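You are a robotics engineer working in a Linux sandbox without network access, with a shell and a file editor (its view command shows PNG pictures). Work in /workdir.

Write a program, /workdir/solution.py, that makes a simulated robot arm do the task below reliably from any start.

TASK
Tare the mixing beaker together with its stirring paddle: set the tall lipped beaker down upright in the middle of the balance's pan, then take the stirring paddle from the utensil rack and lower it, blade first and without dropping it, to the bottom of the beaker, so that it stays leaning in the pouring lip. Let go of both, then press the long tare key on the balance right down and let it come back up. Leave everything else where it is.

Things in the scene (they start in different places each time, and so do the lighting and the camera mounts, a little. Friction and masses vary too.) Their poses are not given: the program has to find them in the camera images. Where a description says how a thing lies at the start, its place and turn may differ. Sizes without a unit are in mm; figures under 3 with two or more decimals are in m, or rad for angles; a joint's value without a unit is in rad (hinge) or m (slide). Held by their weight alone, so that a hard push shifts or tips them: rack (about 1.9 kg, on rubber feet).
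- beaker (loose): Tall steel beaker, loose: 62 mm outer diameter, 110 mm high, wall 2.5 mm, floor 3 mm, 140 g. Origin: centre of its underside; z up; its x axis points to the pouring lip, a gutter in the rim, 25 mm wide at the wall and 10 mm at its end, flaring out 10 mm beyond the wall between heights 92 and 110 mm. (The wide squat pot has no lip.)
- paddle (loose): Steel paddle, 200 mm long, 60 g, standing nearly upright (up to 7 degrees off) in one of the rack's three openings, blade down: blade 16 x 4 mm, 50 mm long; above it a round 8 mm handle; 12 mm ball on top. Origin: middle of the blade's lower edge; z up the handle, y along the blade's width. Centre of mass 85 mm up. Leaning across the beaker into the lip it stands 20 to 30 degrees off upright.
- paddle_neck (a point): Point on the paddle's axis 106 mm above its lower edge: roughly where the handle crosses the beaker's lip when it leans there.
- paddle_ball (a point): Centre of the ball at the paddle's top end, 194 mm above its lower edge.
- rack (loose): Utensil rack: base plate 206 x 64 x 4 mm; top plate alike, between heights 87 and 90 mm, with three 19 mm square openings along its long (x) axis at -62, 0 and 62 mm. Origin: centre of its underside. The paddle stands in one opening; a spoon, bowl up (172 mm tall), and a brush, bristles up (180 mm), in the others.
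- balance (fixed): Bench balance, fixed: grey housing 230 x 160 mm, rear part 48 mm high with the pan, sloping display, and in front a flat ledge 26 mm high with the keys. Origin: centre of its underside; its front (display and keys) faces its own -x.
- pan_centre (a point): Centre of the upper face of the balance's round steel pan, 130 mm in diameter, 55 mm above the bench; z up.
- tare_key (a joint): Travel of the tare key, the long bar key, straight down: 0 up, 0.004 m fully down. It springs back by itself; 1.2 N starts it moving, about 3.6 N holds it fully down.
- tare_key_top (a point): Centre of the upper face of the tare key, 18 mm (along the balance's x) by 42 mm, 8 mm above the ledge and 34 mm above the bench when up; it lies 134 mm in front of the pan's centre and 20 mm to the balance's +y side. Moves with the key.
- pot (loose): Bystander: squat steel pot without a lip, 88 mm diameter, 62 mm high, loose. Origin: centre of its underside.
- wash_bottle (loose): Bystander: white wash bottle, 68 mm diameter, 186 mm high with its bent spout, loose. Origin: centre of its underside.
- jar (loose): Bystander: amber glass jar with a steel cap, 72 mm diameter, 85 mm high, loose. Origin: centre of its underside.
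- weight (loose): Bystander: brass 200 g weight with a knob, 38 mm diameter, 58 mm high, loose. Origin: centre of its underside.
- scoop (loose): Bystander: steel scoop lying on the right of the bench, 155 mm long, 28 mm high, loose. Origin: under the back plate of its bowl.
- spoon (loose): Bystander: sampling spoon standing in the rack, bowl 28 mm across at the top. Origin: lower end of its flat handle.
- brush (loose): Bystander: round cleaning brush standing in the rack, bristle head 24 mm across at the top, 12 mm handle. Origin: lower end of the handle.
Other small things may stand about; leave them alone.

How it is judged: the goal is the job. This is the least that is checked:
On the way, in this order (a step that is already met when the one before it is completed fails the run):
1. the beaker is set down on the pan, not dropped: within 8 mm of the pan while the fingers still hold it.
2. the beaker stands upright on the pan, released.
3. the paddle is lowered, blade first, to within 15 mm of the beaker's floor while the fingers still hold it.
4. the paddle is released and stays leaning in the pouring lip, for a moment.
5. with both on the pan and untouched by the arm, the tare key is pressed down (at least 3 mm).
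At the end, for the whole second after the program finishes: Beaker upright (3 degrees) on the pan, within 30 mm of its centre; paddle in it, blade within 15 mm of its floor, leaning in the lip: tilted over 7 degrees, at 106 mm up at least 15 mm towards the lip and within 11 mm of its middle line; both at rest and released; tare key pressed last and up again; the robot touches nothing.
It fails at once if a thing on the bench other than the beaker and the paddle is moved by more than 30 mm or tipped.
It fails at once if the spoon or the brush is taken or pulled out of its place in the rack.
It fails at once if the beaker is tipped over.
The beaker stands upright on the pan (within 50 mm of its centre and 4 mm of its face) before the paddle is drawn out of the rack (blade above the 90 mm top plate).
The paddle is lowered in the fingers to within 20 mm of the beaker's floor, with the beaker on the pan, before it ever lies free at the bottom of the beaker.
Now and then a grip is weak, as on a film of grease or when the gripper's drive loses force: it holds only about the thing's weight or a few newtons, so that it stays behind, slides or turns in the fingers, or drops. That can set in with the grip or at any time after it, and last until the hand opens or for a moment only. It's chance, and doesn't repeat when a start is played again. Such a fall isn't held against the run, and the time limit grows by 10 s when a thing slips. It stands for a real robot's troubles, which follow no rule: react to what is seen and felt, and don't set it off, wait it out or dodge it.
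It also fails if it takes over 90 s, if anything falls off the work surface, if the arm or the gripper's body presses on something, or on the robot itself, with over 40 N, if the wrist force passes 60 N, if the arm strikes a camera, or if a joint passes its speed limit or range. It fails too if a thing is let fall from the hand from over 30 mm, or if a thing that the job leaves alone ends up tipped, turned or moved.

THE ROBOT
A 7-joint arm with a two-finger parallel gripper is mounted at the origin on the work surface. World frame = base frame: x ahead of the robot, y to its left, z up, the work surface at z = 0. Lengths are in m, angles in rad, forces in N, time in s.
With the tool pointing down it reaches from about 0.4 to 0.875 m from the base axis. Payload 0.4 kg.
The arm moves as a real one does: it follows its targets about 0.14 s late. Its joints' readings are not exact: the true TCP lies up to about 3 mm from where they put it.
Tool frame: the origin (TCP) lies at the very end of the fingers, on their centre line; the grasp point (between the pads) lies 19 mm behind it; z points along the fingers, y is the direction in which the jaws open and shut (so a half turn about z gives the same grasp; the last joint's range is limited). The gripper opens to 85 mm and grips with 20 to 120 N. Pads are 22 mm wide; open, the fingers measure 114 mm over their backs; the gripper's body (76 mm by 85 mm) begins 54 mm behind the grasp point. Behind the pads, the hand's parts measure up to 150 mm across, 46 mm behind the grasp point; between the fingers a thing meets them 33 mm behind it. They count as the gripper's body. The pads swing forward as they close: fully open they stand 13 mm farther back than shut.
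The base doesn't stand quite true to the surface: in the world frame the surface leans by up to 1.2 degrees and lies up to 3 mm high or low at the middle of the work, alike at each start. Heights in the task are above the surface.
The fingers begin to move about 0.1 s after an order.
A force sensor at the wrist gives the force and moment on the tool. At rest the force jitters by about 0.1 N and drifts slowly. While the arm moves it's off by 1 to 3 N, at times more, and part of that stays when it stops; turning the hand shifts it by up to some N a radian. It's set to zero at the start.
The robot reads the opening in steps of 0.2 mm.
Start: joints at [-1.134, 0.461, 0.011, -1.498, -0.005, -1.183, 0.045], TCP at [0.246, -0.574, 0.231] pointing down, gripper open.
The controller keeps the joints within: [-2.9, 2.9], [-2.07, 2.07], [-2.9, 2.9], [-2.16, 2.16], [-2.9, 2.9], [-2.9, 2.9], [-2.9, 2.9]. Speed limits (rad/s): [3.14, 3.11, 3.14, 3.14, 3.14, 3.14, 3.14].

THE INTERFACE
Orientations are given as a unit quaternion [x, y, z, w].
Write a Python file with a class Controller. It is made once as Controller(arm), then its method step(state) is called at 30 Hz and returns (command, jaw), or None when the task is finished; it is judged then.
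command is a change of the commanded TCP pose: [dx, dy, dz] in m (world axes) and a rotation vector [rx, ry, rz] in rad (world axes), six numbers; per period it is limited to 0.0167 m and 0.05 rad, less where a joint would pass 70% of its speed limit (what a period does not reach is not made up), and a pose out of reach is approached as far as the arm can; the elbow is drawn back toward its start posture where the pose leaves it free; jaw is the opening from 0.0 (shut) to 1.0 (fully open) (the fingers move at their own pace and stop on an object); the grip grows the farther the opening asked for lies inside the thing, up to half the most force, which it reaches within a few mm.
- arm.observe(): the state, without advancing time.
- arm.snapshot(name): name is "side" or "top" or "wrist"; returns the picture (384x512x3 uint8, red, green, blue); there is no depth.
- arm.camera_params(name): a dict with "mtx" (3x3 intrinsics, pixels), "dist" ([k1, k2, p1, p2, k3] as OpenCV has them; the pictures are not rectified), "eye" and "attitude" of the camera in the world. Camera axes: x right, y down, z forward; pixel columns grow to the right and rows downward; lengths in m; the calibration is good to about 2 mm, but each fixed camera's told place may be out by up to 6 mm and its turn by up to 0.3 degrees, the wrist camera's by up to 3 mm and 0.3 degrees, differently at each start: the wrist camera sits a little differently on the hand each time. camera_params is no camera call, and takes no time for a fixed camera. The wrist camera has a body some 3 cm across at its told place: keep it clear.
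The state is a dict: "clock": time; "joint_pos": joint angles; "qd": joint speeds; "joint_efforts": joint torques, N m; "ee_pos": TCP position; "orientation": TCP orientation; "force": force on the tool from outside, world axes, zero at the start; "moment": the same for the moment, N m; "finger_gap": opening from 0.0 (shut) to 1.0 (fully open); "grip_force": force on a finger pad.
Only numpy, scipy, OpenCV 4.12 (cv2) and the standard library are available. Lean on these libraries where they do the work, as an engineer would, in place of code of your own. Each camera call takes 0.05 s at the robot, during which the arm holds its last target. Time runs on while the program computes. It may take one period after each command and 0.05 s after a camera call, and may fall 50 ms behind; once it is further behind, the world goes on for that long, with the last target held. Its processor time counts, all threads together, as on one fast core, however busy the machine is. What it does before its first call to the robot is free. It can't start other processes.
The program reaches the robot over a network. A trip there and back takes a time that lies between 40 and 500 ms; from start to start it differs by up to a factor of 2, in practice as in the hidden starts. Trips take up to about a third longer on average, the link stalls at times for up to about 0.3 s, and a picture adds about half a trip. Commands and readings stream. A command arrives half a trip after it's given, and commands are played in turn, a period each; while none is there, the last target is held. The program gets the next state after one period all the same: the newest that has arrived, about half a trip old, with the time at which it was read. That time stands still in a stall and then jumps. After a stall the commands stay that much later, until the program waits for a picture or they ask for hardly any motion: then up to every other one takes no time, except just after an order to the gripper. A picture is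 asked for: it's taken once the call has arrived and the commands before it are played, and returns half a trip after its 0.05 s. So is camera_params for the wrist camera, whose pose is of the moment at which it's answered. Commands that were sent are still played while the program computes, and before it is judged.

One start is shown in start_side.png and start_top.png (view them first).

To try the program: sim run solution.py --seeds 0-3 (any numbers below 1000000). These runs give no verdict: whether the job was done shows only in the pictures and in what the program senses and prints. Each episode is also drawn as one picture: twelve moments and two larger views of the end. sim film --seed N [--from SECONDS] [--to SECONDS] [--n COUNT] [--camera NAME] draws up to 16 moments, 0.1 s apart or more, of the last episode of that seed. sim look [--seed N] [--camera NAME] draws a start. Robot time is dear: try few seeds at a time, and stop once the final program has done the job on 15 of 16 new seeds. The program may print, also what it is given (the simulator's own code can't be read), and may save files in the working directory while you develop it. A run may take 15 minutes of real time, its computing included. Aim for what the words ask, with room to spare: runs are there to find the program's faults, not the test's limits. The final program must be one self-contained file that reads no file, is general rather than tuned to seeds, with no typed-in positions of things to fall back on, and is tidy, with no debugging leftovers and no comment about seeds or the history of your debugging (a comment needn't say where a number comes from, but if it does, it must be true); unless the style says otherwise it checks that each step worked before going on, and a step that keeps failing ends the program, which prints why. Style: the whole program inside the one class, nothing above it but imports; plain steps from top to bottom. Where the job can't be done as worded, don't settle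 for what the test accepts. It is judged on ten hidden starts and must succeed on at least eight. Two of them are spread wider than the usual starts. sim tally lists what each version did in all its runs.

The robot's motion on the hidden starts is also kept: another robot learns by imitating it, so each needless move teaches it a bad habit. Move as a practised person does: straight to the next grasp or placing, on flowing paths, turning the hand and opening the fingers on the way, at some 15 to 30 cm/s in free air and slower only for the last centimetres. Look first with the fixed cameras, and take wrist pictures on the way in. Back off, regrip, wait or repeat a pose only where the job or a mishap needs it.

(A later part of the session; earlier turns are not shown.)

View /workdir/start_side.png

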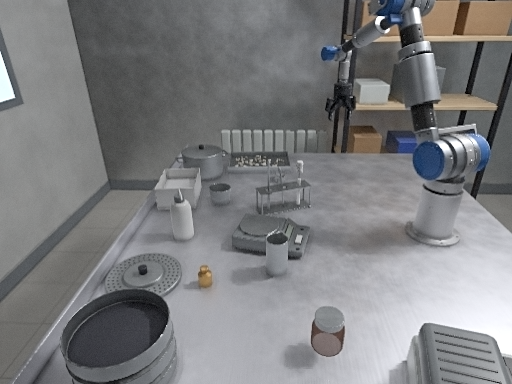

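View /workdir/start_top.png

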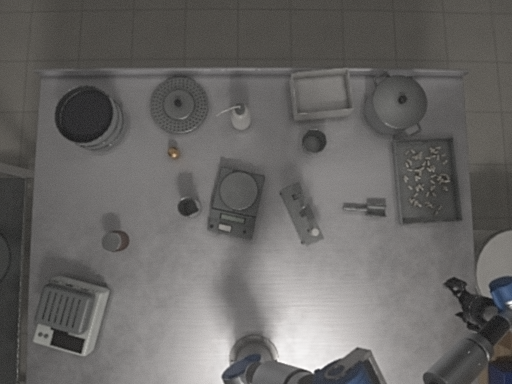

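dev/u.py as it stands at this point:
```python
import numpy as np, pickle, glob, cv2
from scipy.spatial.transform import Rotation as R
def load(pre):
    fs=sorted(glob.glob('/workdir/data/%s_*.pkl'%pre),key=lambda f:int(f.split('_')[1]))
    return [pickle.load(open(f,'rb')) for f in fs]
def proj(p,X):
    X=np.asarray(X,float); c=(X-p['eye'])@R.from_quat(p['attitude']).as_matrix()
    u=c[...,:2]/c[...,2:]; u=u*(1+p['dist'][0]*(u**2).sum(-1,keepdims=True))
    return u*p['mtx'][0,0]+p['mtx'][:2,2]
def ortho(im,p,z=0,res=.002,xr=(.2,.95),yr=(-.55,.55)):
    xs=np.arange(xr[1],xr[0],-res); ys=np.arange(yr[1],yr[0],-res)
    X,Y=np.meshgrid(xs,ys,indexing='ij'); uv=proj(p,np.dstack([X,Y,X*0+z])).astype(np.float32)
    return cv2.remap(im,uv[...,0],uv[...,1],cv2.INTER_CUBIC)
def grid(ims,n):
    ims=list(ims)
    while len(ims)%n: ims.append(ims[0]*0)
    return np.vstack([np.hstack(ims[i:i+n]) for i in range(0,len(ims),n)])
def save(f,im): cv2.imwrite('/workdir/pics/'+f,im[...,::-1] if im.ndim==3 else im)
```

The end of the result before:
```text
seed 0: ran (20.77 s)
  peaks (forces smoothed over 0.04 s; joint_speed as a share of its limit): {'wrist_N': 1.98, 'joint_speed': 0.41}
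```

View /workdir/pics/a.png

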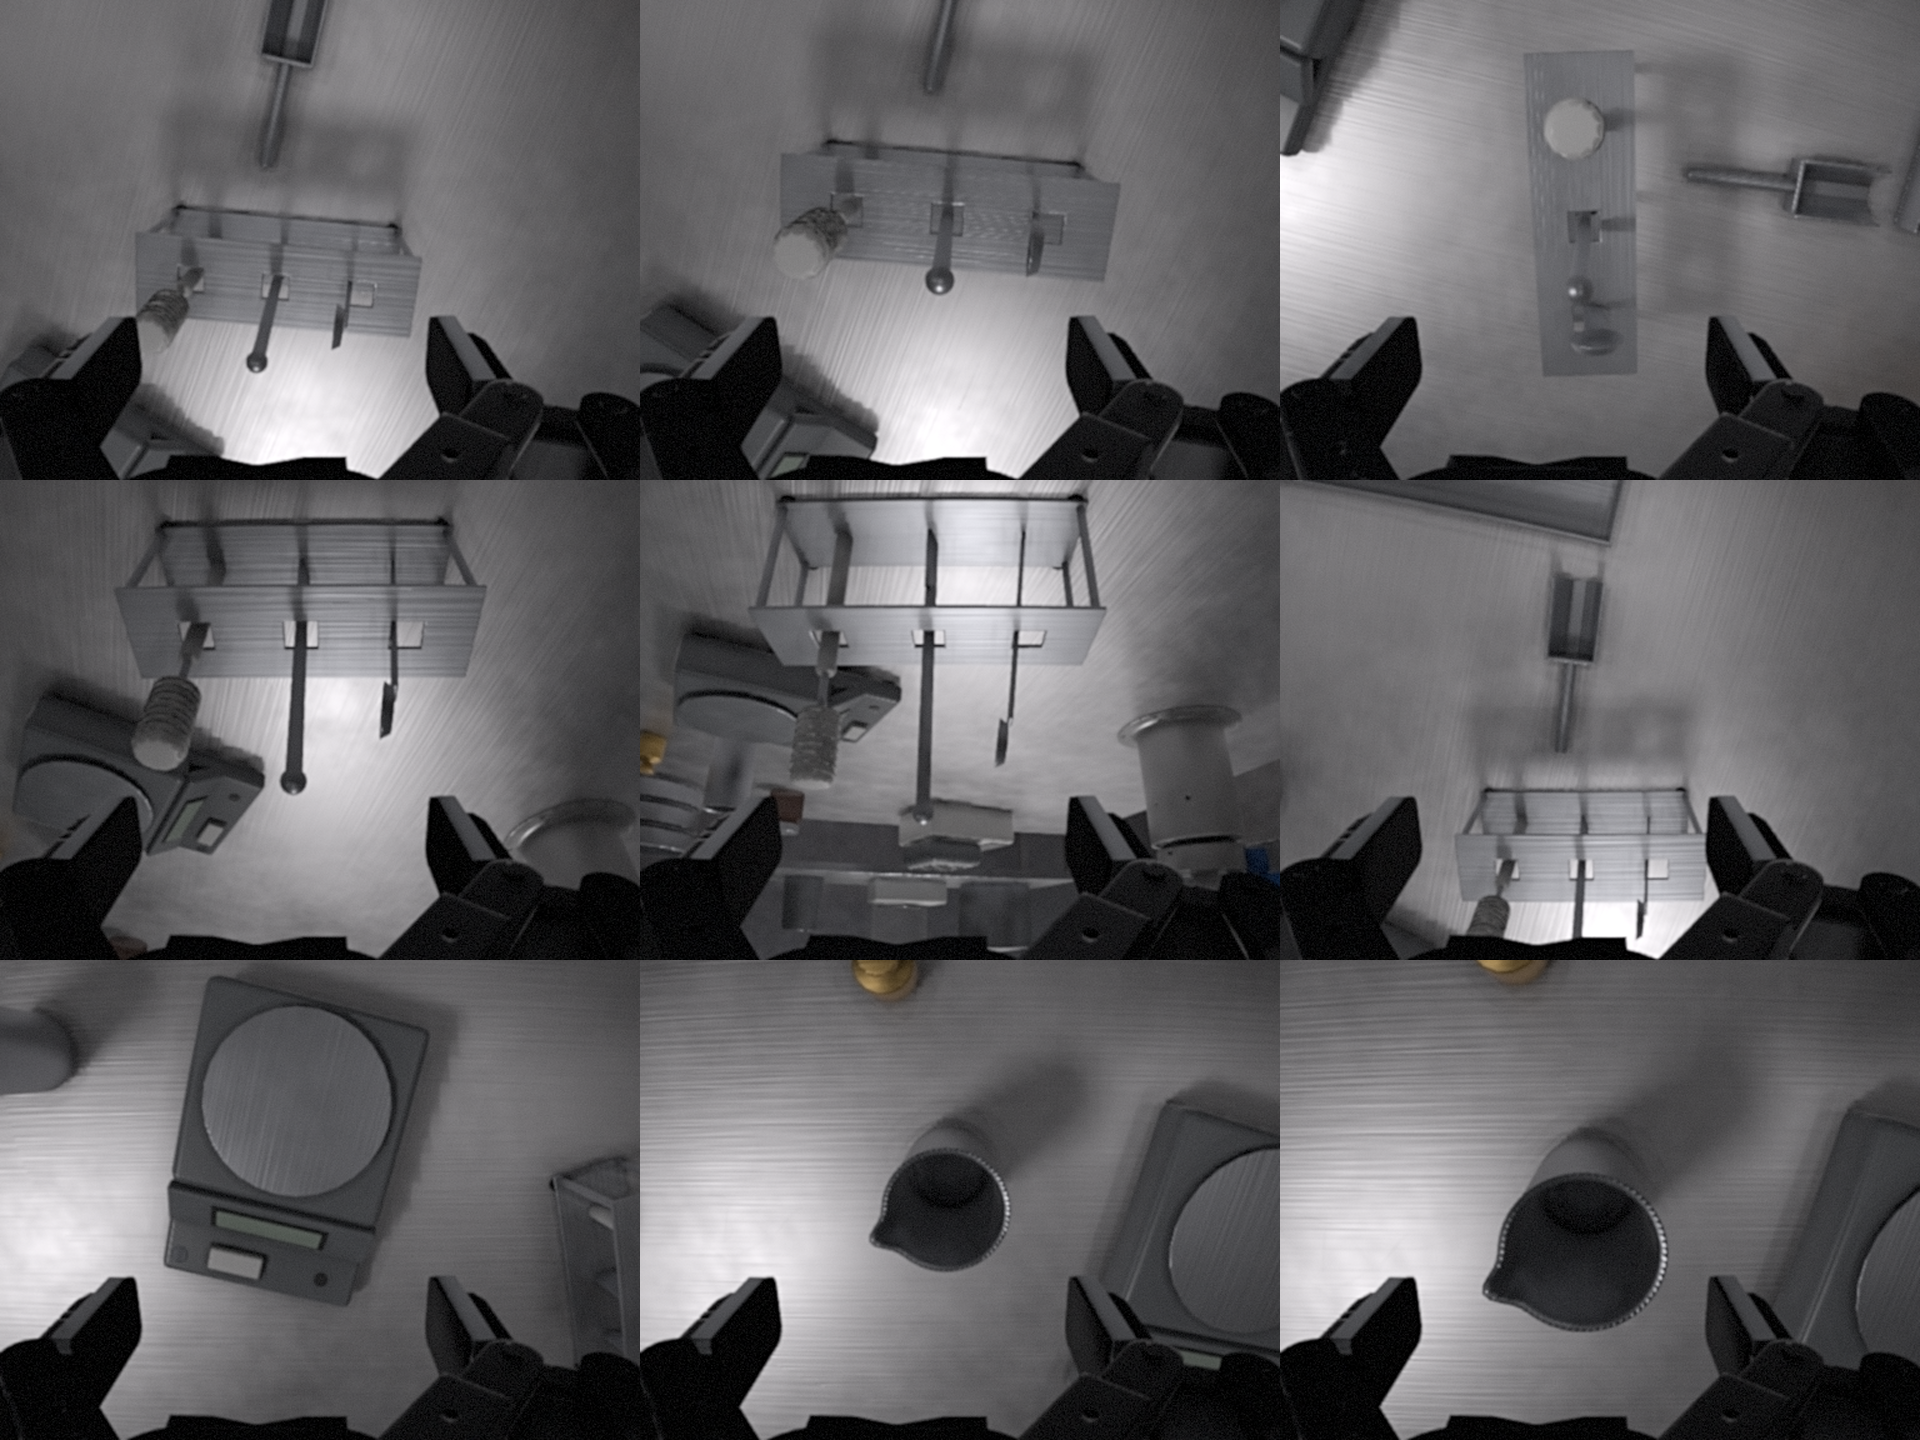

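```bash
cd /workdir/dev; python -c "
from u import *
D=pickle.load(open('../data/p1.pkl','rb'))
def z(i,x,y,w,h,k):
    c=D[i][0][y:y+h,x:x+w]; c=cv2.normalize(c,None,0,255,cv2.NORM_MINMAX); return cv2.resize(c,None,fx=k,fy=k,interpolation=cv2.INTER_CUBIC)
save('a.png',np.hstack([z(4,80,0,300,290,3),z(3,90,10,300,290,3)]))"
```

View /workdir/pics/a.png

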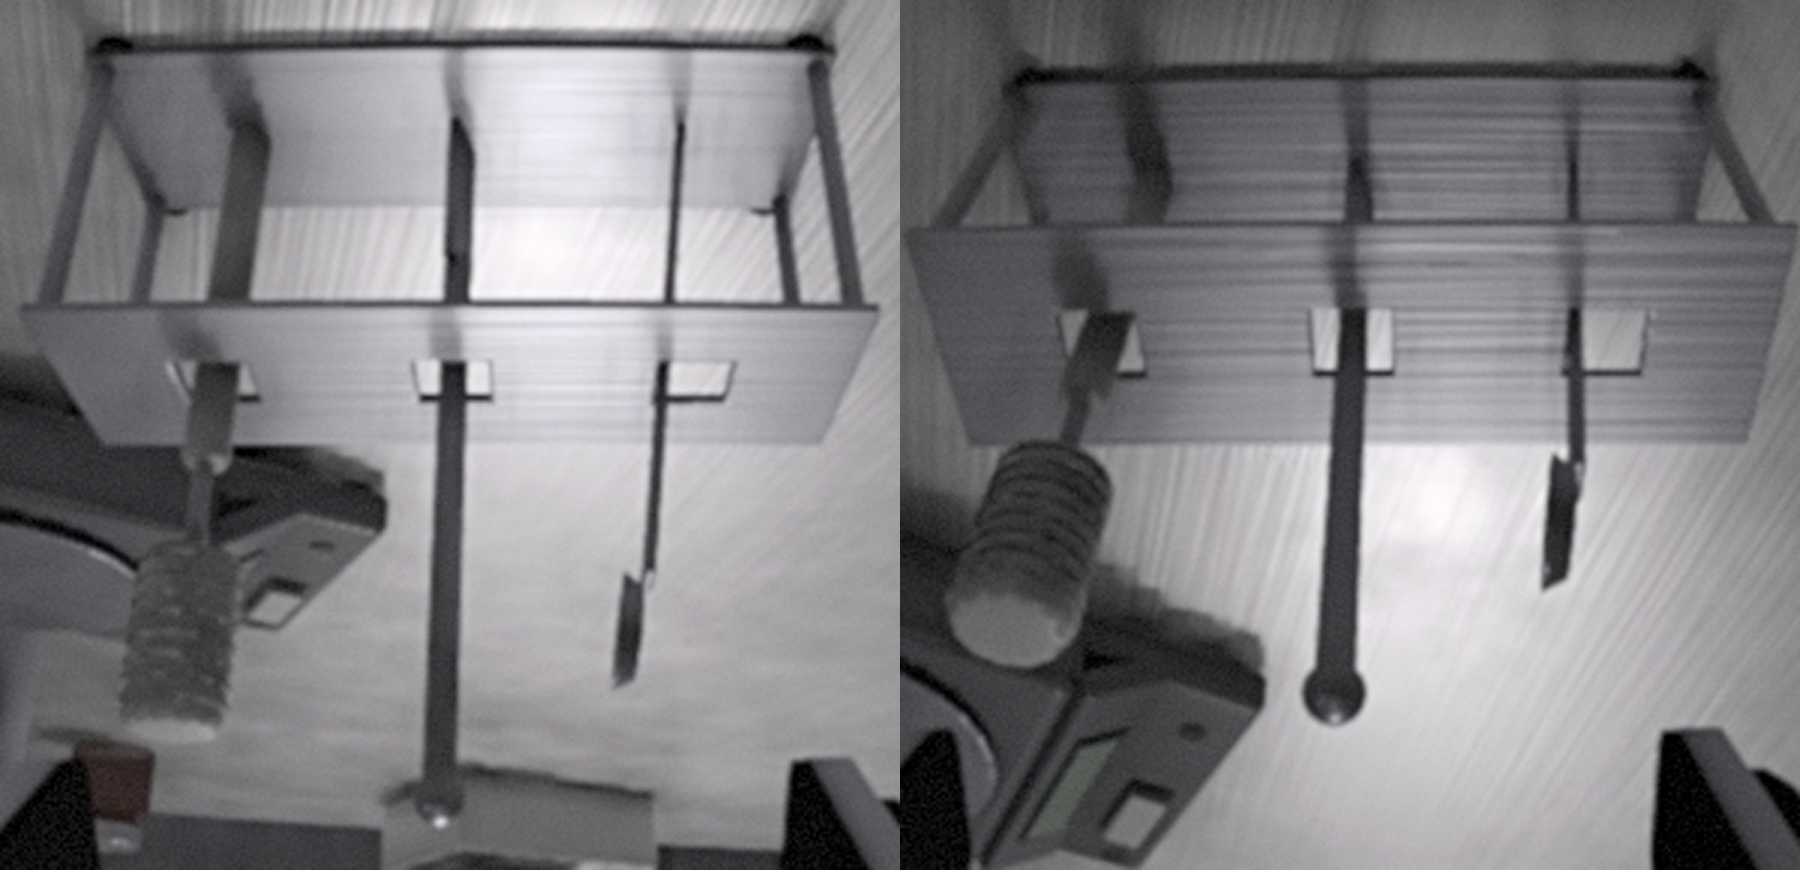

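```bash
cd /workdir/dev; cat > m.py <<'E'
from u import *
D=pickle.load(open('../data/p1.pkl','rb'))
def o(i,c,yaw,z,ext,res):
    im,p=D[i][:2]
    a=np.arange(ext,-ext,-res); X,Y=np.meshgrid(a,a,indexing='ij')
    P=R.from_euler('z',yaw).apply(np.c_[X.ravel(),Y.ravel(),0*X.ravel()+z])+[*c,0]
    uv=proj(p,P).reshape(*X.shape,2).astype(np.float32)
    out=cv2.remap(im,uv[...,0],uv[...,1],cv2.INTER_CUBIC); out=cv2.convertScaleAbs(out,alpha=1.6)
    for k in np.arange(-.2,.2,.02):
        q=int(round((ext-k)/res))
        for l in np.arange(-.2,.2,.02): cv2.circle(out,(q,int(round((ext-l)/res))),1,(255,0,0) if abs(k)>.001 and abs(l)>.001 else (0,255,0),-1)
    return out
save('a.png',grid([o(6,(.575,.005),-.235,z,.16,.0005) for z in (.055,.048,.03)]+[o(8,(.616,.217),0,.11,.064,.0002),o(7,(.616,.217),0,.11,.064,.0002),o(1,(.425,-.265),.27,.09,.128,.0004)],3))
E
python m.py
```

View /workdir/pics/a.png

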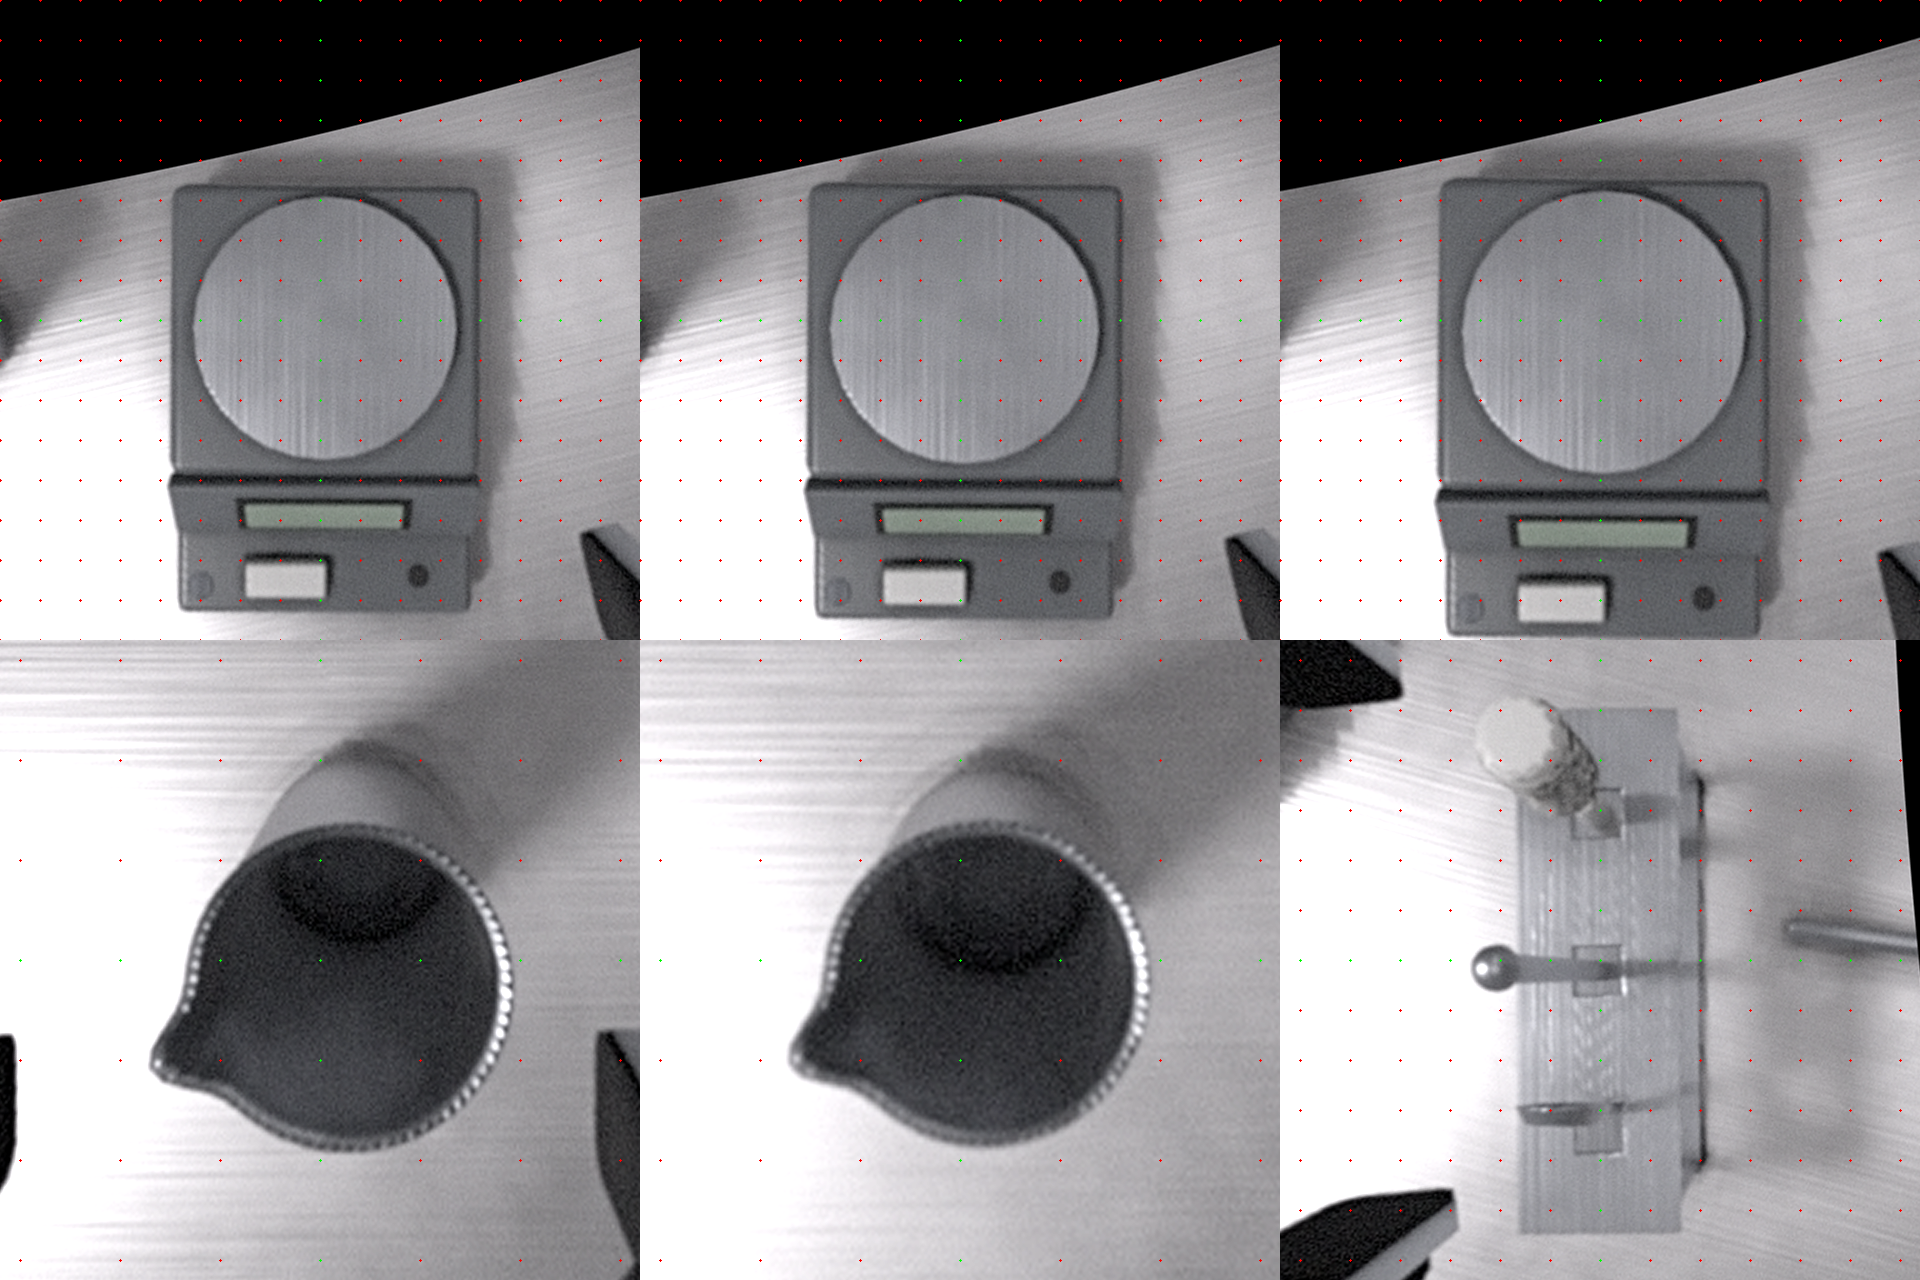

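```bash
cd /workdir/dev; cat > vis.py <<'E'
import cv2
import numpy as np
from scipy import ndimage, optimize
from scipy.spatial.transform import Rotation
from types import SimpleNamespace

class Vis:
    CELL = 0.003
    def make_view(self, rgb, params):
        K = params["mtx"]
        rgb = cv2.undistort(rgb, K, params["dist"])
        grey = cv2.GaussianBlur(rgb.astype(np.float32).mean(axis=2), (0, 0), 0.6)
        return SimpleNamespace(rgb=rgb, grey=grey, K=K, eye=np.array(params["eye"]),
                               rot=Rotation.from_quat(params["attitude"]).as_matrix(), free=np.ones(grey.shape, np.uint8))
    @staticmethod
    def project(view, points):
        uv = (points - view.eye) @ (view.rot @ view.K.T)
        return uv[..., :2] / uv[..., 2:]
    def plan_view(self, view, image, height):
        grid = np.array([[0, self.CELL, 0.2], [self.CELL, 0, -0.62], [0, 0, height]])
        grid[:, 2] -= view.eye
        return cv2.warpPerspective(image, view.K @ view.rot.T @ grid, (414, 250), flags=cv2.INTER_LINEAR | cv2.WARP_INVERSE_MAP)
    def edge_field(self, view, height):
        plan = cv2.GaussianBlur(self.plan_view(view, view.grey, height), (0, 0), 0.8)
        gx, gy = np.gradient(plan)
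        field = np.dstack([gx * gx - gy * gy, 2 * gx * gy]) / (gx * gx + gy * gy + 1.5)[..., None]
        return field - cv2.blur(field, (15, 15))
    def sweep(self, field, edges):
        half = int(np.abs(edges[..., :2]).max() / self.CELL) + 2
        kernel = np.zeros((2 * half + 1, 2 * half + 1, 2), np.float32)
        for a, b in edges[..., :2] / self.CELL + half:
            angle = 2 * np.arctan2(*(b - a)[::-1])
            cv2.line(kernel, np.int32(np.round(a[::-1]*16)), np.int32(np.round(b[::-1]*16)), (-np.cos(angle), -np.sin(angle)),shift=4)
        kernel /= np.linalg.norm(kernel, axis=2).sum()
        return sum(cv2.filter2D(field[..., i], -1, kernel[..., i]) for i in range(2))
    def peaks(self, score, count):
        top = np.argwhere(score == ndimage.maximum_filter(score, 9))
        top = top[np.argsort(-score[tuple(top.T)])[:count]]
        return top
    @staticmethod
    def outline(corners, height=None, piece=0.02, closed=True):
        corners = np.array(corners, float)
        if height is not None: corners = np.c_[corners, np.full(len(corners), height)]
        ends = np.roll(corners, -1, axis=0)
        runs = [np.linspace(a, b, int(np.ceil(np.linalg.norm(b - a) / piece)) + 1) for a, b in zip(corners if closed else corners[:-1], ends)]
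        return np.concatenate([np.stack([r[:-1], r[1:]], axis=1) for r in runs])
    def box(self, x, y, length, width, height, piece=0.02):
        return self.outline(np.array([[1, 1], [-1, 1], [-1, -1], [1, -1]]) * [length / 2, width / 2] + [x, y], height, piece)
    def ring(self, radius, height, count=36):
        a = np.arange(count) * 2 * np.pi / count
        return self.outline(np.c_[radius * np.cos(a), radius * np.sin(a)], height)
    @staticmethod
    def placed(points, pose):
        c, s = np.cos(pose[3]), np.sin(pose[3])
        return points @ np.array([[c, s, 0], [-s, c, 0], [0, 0, 1]]) + pose[:3]
E
cat > t1.py <<'E'
from u import *
from vis import *
import time
V=Vis(); out=[]
for d in load('p0'):
    t=time.time()
    top=V.make_view(d['top'],d['top_p']); side=V.make_view(d['side'],d['side_p'])
    im=cv2.resize(V.plan_view(top,top.rgb,.09),None,fx=1.15,fy=1.15); s=''
    def show(sc,col,n=3):
        global s
        for k,(i,j) in enumerate(V.peaks(sc,n)):
            cv2.putText(im,str(k),(int(j*1.15)-4,int(i*1.15)+4),0,.5,col,2 if k==0 else 1); s+=' %.2f'%sc[i,j]
        s+=' |'
    show(V.sweep(V.edge_field(top,.055),V.ring(.065,0))+.5*V.sweep(V.edge_field(side,.055),V.ring(.065,0)),(255,0,0),2)
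    show(V.sweep(V.edge_field(top,.11),V.ring(.029,0))+.5*V.sweep(V.edge_field(side,.11),V.ring(.029,0)),(0,255,0))
    f=V.edge_field(top,.09); b=V.box(0,0,.206,.064,0,1)
    S=np.array([V.sweep(f,V.placed(b,[0,0,0,a])) for a in np.radians(np.arange(-90,90,3))])
    show(S.max(0),(0,0,255),4)
    print(s,time.time()-t); out.append(im)
save('a.png',grid(out,4))
E
python t1.py
```

View /workdir/pics/a.png

```text
 0.52 0.32 | 0.87 0.62 0.55 | 0.46 0.35 0.34 0.33 | 2.3680601119995117
 0.59 0.37 | 0.81 0.65 0.57 | 0.41 0.34 0.32 0.32 | 2.3214223384857178
 0.64 0.32 | 0.97 0.55 0.55 | 0.44 0.40 0.35 0.34 | 2.3384363651275635
 0.60 0.36 | 0.83 0.54 0.51 | 0.34 0.34 0.33 0.33 | 2.280036687850952
 0.54 0.29 | 0.96 0.51 0.48 | 0.44 0.36 0.35 0.34 | 1.8258063793182373
 0.54 0.35 | 0.76 0.62 0.49 | 0.47 0.42 0.40 0.39 | 2.2161059379577637
 0.58 0.32 | 0.71 0.57 0.53 | 0.38 0.38 0.35 0.34 | 2.316739082336426
 0.53 0.39 | 1.06 0.66 0.59 | 0.42 0.41 0.38 0.37 | 2.2957863807678223
 0.54 0.30 | 0.92 0.59 0.53 | 0.37 0.31 0.31 0.31 | 1.5410630702972412
 0.50 0.34 | 0.67 0.62 0.58 | 0.45 0.41 0.32 0.32 | 2.3290841579437256
 0.49 0.38 | 0.98 0.53 0.48 | 0.33 0.32 0.29 0.29 | 1.9563934803009033
 0.52 0.27 | 0.80 0.56 0.49 | 0.41 0.35 0.34 0.33 | 1.9109818935394287
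 0.65 0.33 | 0.81 0.53 0.51 | 0.48 0.37 0.37 0.36 | 2.1040523052215576
 0.63 0.31 | 0.85 0.64 0.50 | 0.38 0.35 0.33 0.33 | 1.3403854370117188
 0.53 0.31 | 0.86 0.67 0.63 | 0.34 0.32 0.31 0.31 | 1.4051556587219238
 0.68 0.44 | 0.91 0.56 0.56 | 0.43 0.37 0.33 0.33 | 1.7428677082061768
```

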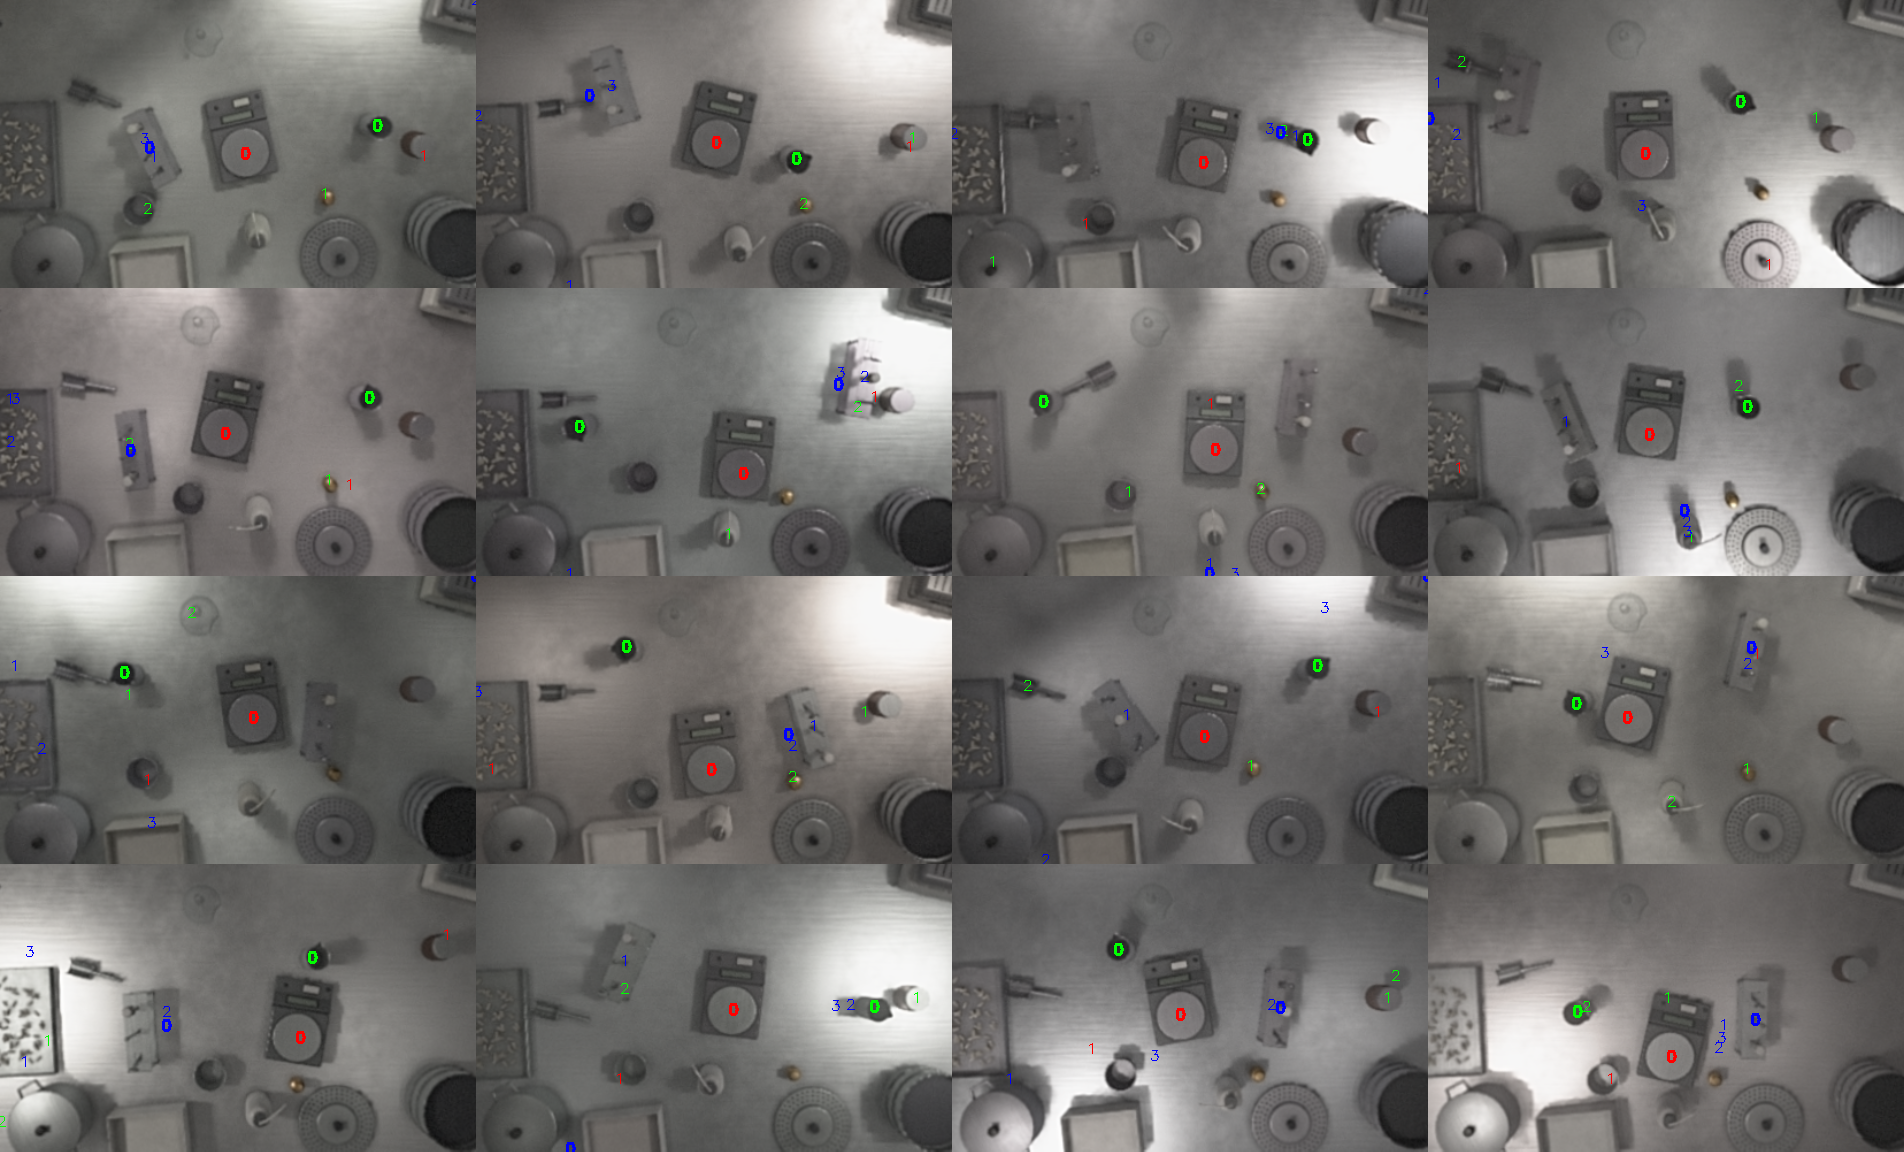

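```bash
cd /workdir/dev; cat > t2.py <<'E'
from u import *
D=load('p0'); o=[]
G=[(.59,-.23),(.43,-.265),(.57,-.29),(.45,-.38),(.61,-.27),(.43,.37),(.49,.29),(.55,-.25),(.58,.22),(.6,.25),(.57,-.19),(.41,.22),(.63,-.26),(.46,-.24),(.57,.22),(.6,.22)]
for i in (0,2,3,5,8,13):
    d=D[i]
    for c in ('top','side'):
        u,v=proj(d[c+'_p'],[*G[i],.09]).astype(int); w=50
        im=d[c][v-w:v+w,u-w:u+w]
        o.append(cv2.resize(cv2.normalize(im,None,0,255,cv2.NORM_MINMAX),(480,480),interpolation=cv2.INTER_CUBIC))
save('a.png',grid(o,4))
E
python t2.py
```

View /workdir/pics/a.png

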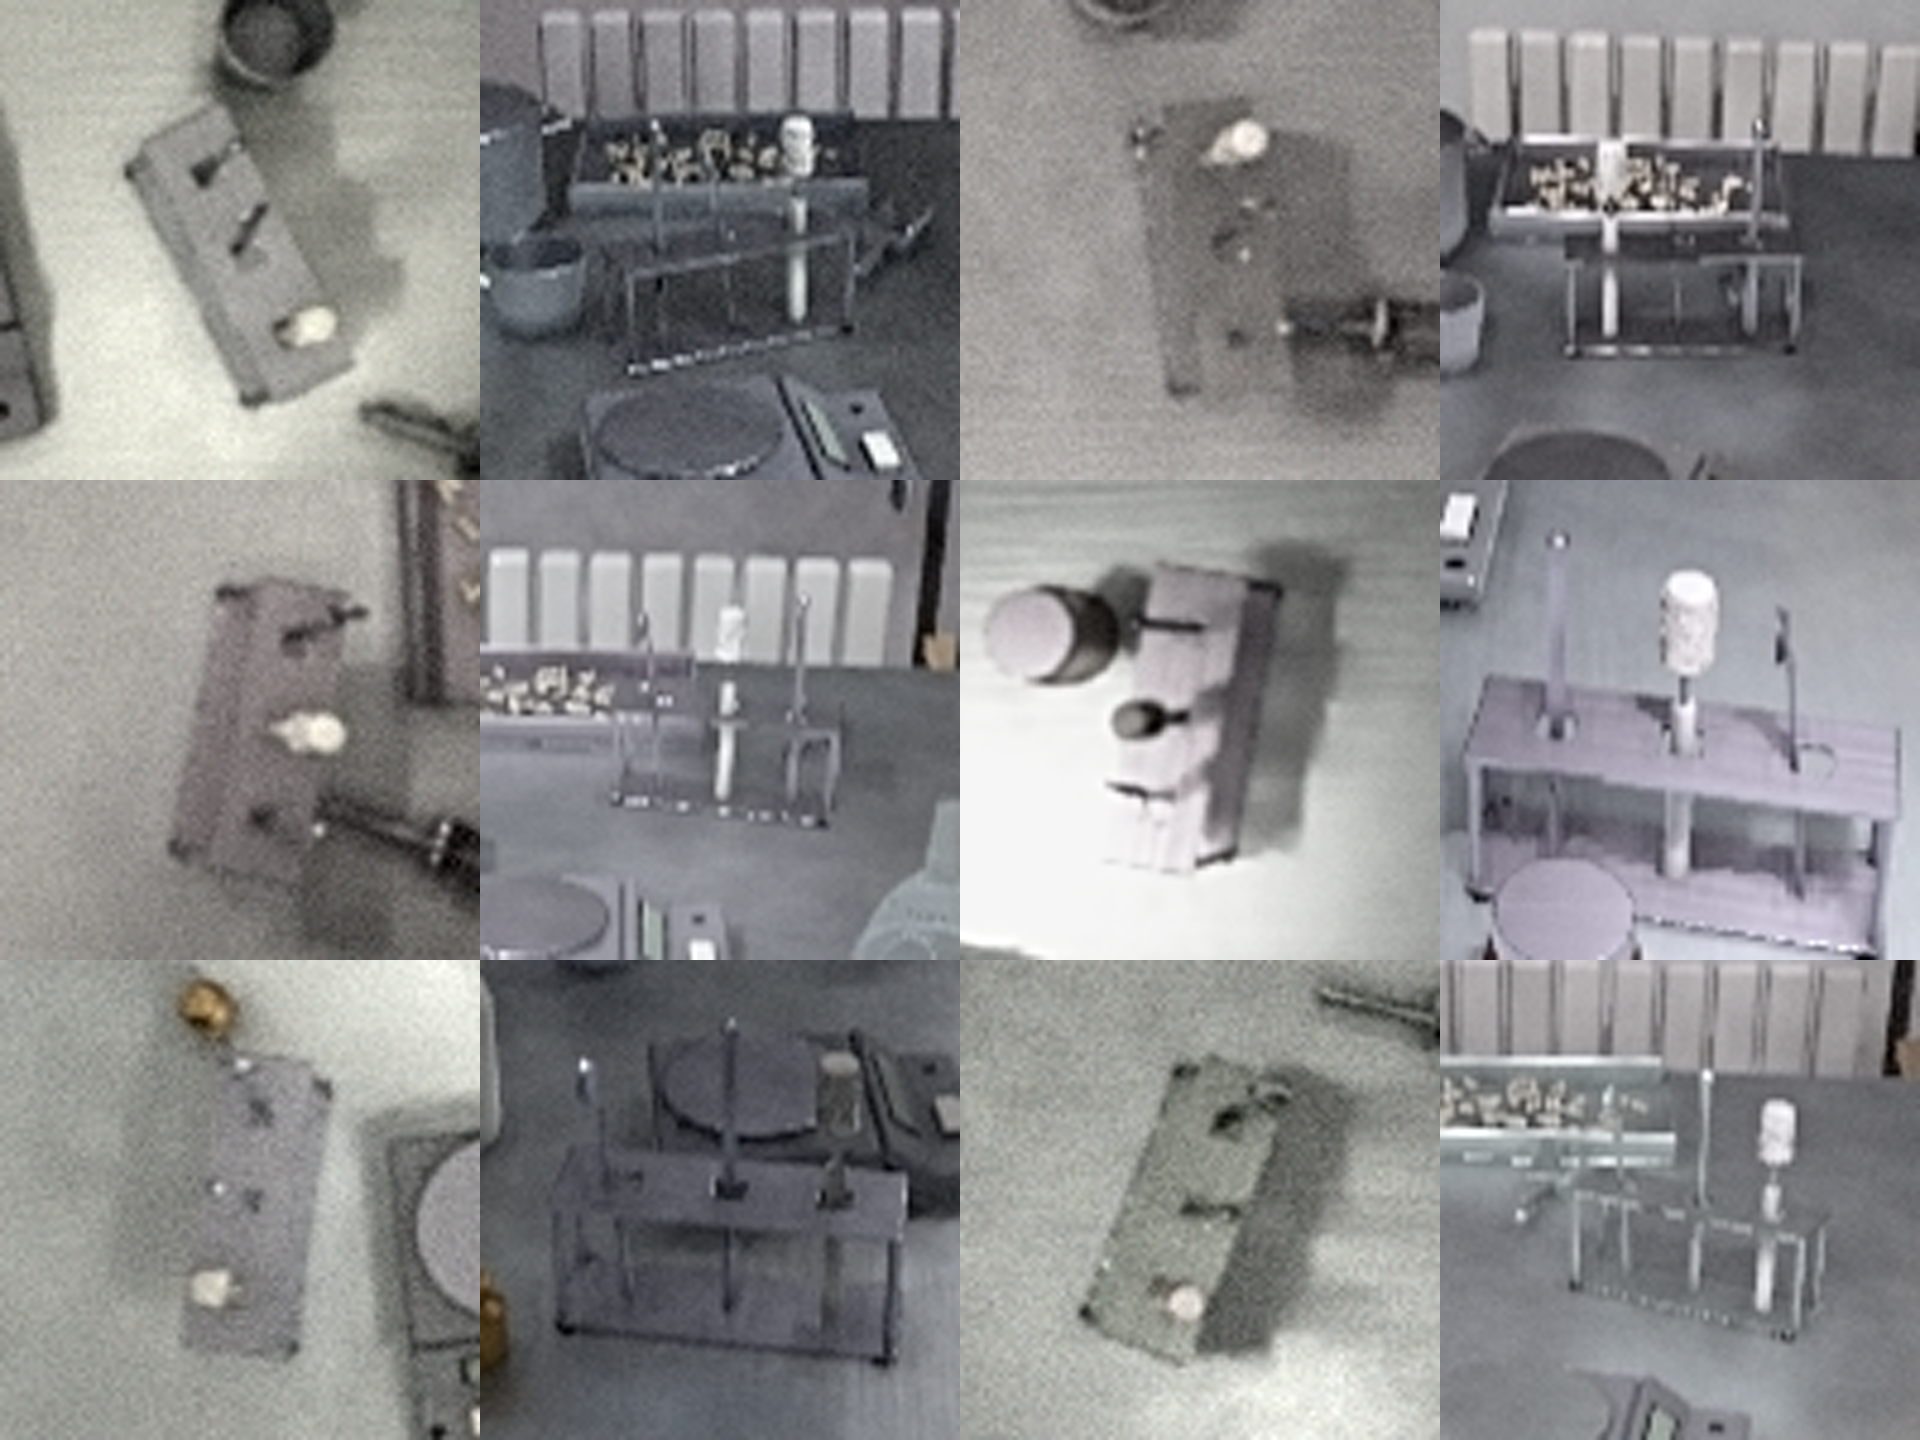

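```bash
cd /workdir/dev; cat > t3.py <<'E'
from u import *
from vis import *
import time,sys
cv2.setNumThreads(1)
V=Vis(); out=[]
CELL=.004
X,Y=np.meshgrid(np.arange(.16,1.0,CELL),np.arange(-.64,.64,CELL),indexing='ij')
G=np.dstack([X,Y,0*X])
def grain(v,c,wide):
    gy,gx=np.gradient(v.grey)
    t=cv2.GaussianBlur(np.dstack([gy*gy-gx*gx,-2*gx*gy,gx*gx+gy*gy]),(0,0),.9)
    f=t[...,:2]/(t[...,2:]+c)
    return np.ascontiguousarray(f-cv2.blur(f,(wide,wide)))
cx=lambda a: np.ascontiguousarray(a,np.float32).view(np.complex64)[...,0]
def lift(v,z):
    uv=V.project(v,G+[0,0,z]).astype(np.float32)
    f=cx(cv2.remap(v.grain,uv,None,cv2.INTER_LINEAR))
    p=cx(uv); dx,dy=np.gradient(p); return f,dx,dy,p
def ev(f,d): d=d*d; return (f.real*d.real+f.imag*d.imag)/np.abs(d)
M=32
def sh(m,pts):
    s=0
    for i,j in np.round(np.array(pts)/CELL).astype(int): s=s+m[M+i:m.shape[0]-M+i,M+j:m.shape[1]-M+j]
    return s/len(pts)
GT=[(.59,-.23),(.43,-.265),(.57,-.29),(.45,-.38),(.61,-.27),(.43,.37),(.49,.29),(.55,-.25),(.58,.22),(.6,.25),(.57,-.19),(.41,.22),(.63,-.26),(.46,-.24),(.57,.22),(.6,.22)]
ALL=[]
for d,gt in zip(load('p0'),GT):
    t=time.time()
    top=V.make_view(d['top'],d['top_p']); side=V.make_view(d['side'],d['side_p'])
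    top.grain=grain(top,2,15); side.grain=grain(side,6,15)
    L=[[lift(v,z) for z in (.089,.002)] for v in (top,side)]
    def vert(v,zs):
        l=[lift(v,z) for z in zs]; dd=l[-1][3]-l[0][3]
        return np.mean([ev(a[0],dd) for a in l],0)
    lo=vert(side,np.linspace(.012,.075,6)); hi=cv2.dilate(vert(side,np.linspace(.1,.16,6)),np.ones((5,5))); lo2=cv2.dilate(lo,np.ones((3,3)))
    ut=cv2.dilate(vert(top,np.linspace(.1,.16,4)),np.ones((5,5)))
    S=[]
    for a in np.radians(np.arange(-90,90,4)):
        u=np.array([np.cos(a),np.sin(a)]); w=np.array([-u[1],u[0]]); F=[]
        for l in L:
            for f,dx,dy,_ in l:
                e=ev(f,dx*float(u[0])+dy*float(u[1])); e2=ev(f,dx*float(w[0])+dy*float(w[1]))
                A=[sh(e,[u*k+w*s for k in np.linspace(-.095,.095,10)]) for s in (-.032,.032)]
                B=sh(e2,[u*s+w*k for k in (-.02,0,.02) for s in (-.103,.103)])
                F+=[np.maximum(*A),np.minimum(*A),B]
        F+=[sh(lo,[u*i+w*j for i in (-.098,.098) for j in (-.027,.027)])]+[sh(m,[u*i for i in (-.062,0,.062)]) for m in (lo2,hi,ut)]
        S.append(F)
    S=np.array(S); ALL.append(S.astype(np.float16))
    W=np.array([.5,.5,.7, .7,0,.2, .5,.3,.2, 1,0,0, 1,.7,.5,.3],np.float32)
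    s=np.einsum('afij,f->aij',S,W); sc=s.max(0); o=''
    top=np.argwhere(sc==ndimage.maximum_filter(sc,15)); top=top[np.argsort(-sc[tuple(top.T)])[:3]]
    for i,j in top: o+=' %.2f (%4d,%4d,%3d)'%(sc[i,j],*((G[i+M,j+M,:2]-gt)*1e3),s[:,i,j].argmax()*4-90)
    i,j=top[0]; print(o,S[s[:,i,j].argmax(),:,i,j].round(1),'%.1f'%(time.time()-t))
E
python -c "import numpy as np; np.set_printoptions(linewidth=200,suppress=True); exec(open('t3.py').read())"
```

```text
 1.87 (  -1,  -1, 26) 1.60 ( 102,-281, 14) 1.58 ( 238, 210,-78) [ 0.5  0.1  0.5  0.3 -0.1  0.4  0.3 -0.2  0.2  0.2 -0.2  0.1  0.1  0.2  0.3  0.6] 1.7
 2.08 (  -5,  -2, 18) 1.68 (  62,-186,-90) 1.57 (  62,-146,-90) [ 0.4  0.   0.5  0.2 -0.1  0.2  0.4  0.1  0.4  0.3 -0.1  0.4  0.1  0.3  0.5  0.4] 1.5
 2.08 (  -1, -13,  6) 1.73 ( -29, 494, 74) 1.68 ( -61, -97,-82) [ 0.2  0.2  0.3  0.2 -0.1  0.1  0.4  0.2  0.3  0.3 -0.2  0.2  0.3  0.4  0.3  0.5] 1.7
 1.69 (  -5,   4, -6) 1.67 (   6, 416,-90) 1.59 (   6, 292,-90) [ 0.2 -0.1  0.2  0.2 -0.1  0.1  0.3  0.   0.3  0.2  0.1  0.1  0.4  0.3  0.2  0.3] 1.5
 2.47 (  18,  -5, 10) 2.05 ( -25, -13,  6) 1.72 ( 134,   6,  6) [ 0.5  0.   0.6  0.4 -0.   0.3  0.3  0.3 -0.   0.4  0.1  0.5  0.3  0.3  0.4  0.5] 1.1
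 2.10 (   2,  18,-10) 1.62 ( 138,-809,-90) 1.57 ( 358,-849, 14) [ 0.2  0.2  0.3  0.4 -0.1  0.1  0.4  0.   0.5  0.3 -0.1  0.3  0.2  0.4  0.4  0.5] 1.3
 2.27 (  -5,  -5,-10) 1.85 ( 202,-801,  2) 1.61 ( 298,-789, 26) [ 0.  -0.   0.5  0.4  0.1  0.2  0.4  0.4  0.6  0.3  0.1  0.6  0.3  0.4  0.4  0.6] 1.6
 2.13 (   2,  -9, 26) 1.81 (-121, 198, 82) 1.80 ( 238, 294, 10) [0.2 0.1 0.6 0.3 0.  0.2 0.3 0.2 0.1 0.3 0.3 0.4 0.2 0.4 0.3 0.6] 1.5
 2.34 (   0,  -7, -6) 1.51 (-135,-603, 86) 1.48 (-135,-655, 86) [ 0.1 -0.2  0.5  0.5  0.   0.3  0.3  0.1  0.4  0.4 -0.   0.4  0.4  0.3  0.3  0.4] 1.2
 2.13 (  -7,  14, 18) 1.67 (-159,-761, 86) 1.58 (-223,-553, 82) [ 0.3  0.2  0.3  0.3 -0.1  0.1  0.6  0.1  0.4  0.1 -0.1  0.2  0.4  0.3  0.4  0.4] 1.5
 2.30 (  -1,  22, 38) 1.68 ( 122,-313,  6) 1.63 ( -53, -21, 38) [ 0.2  0.   0.5  0.4 -0.1  0.2  0.6  0.2  0.4  0.2 -0.1  0.4  0.3  0.2  0.3  0.5] 1.5
 1.98 (  -9,  -3,-14) 1.48 ( 394,-259,-78) 1.46 ( 414,-327,-78) [ 0.4  0.3  0.2 -0.  -0.3 -0.   0.5  0.2  0.4  0.5  0.1  0.1  0.3  0.1  0.3  0.6] 1.0
 2.56 (  14,  -7,  2) 2.08 ( -61,   0,-86) 2.08 ( -65,  40,-86) [ 0.4  0.1  0.5  0.4 -0.2  0.1  0.1  0.   0.3  0.4 -0.2  0.6  0.3  0.6  0.4  0.7] 1.0
 1.98 (  -3,  12,-18) 1.60 ( 232,-267,  2) 1.57 ( 320, 144,-78) [ 0.2  0.   0.4  0.3 -0.1  0.1  0.1 -0.1  0.2  0.4 -0.1  0.1  0.2  0.5  0.4  0.6] 1.2
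 2.29 (  10,   8, -6) 1.62 ( -49,-195, 14) 1.58 ( 106, -95, 66) [-0.  -0.1  0.5  0.4  0.1  0.4  0.4  0.1  0.4  0.4  0.1  0.3  0.2  0.4  0.4  0.7] 1.7
 2.91 (   4,   8, -2) 1.79 ( -47,   8, -2) 1.76 ( 252,-235,-74) [ 0.4 -0.1  0.6  0.4 -0.1  0.   0.6  0.5  0.5  0.5 -0.   0.4  0.4  0.4  0.4  0.4] 1.2
```

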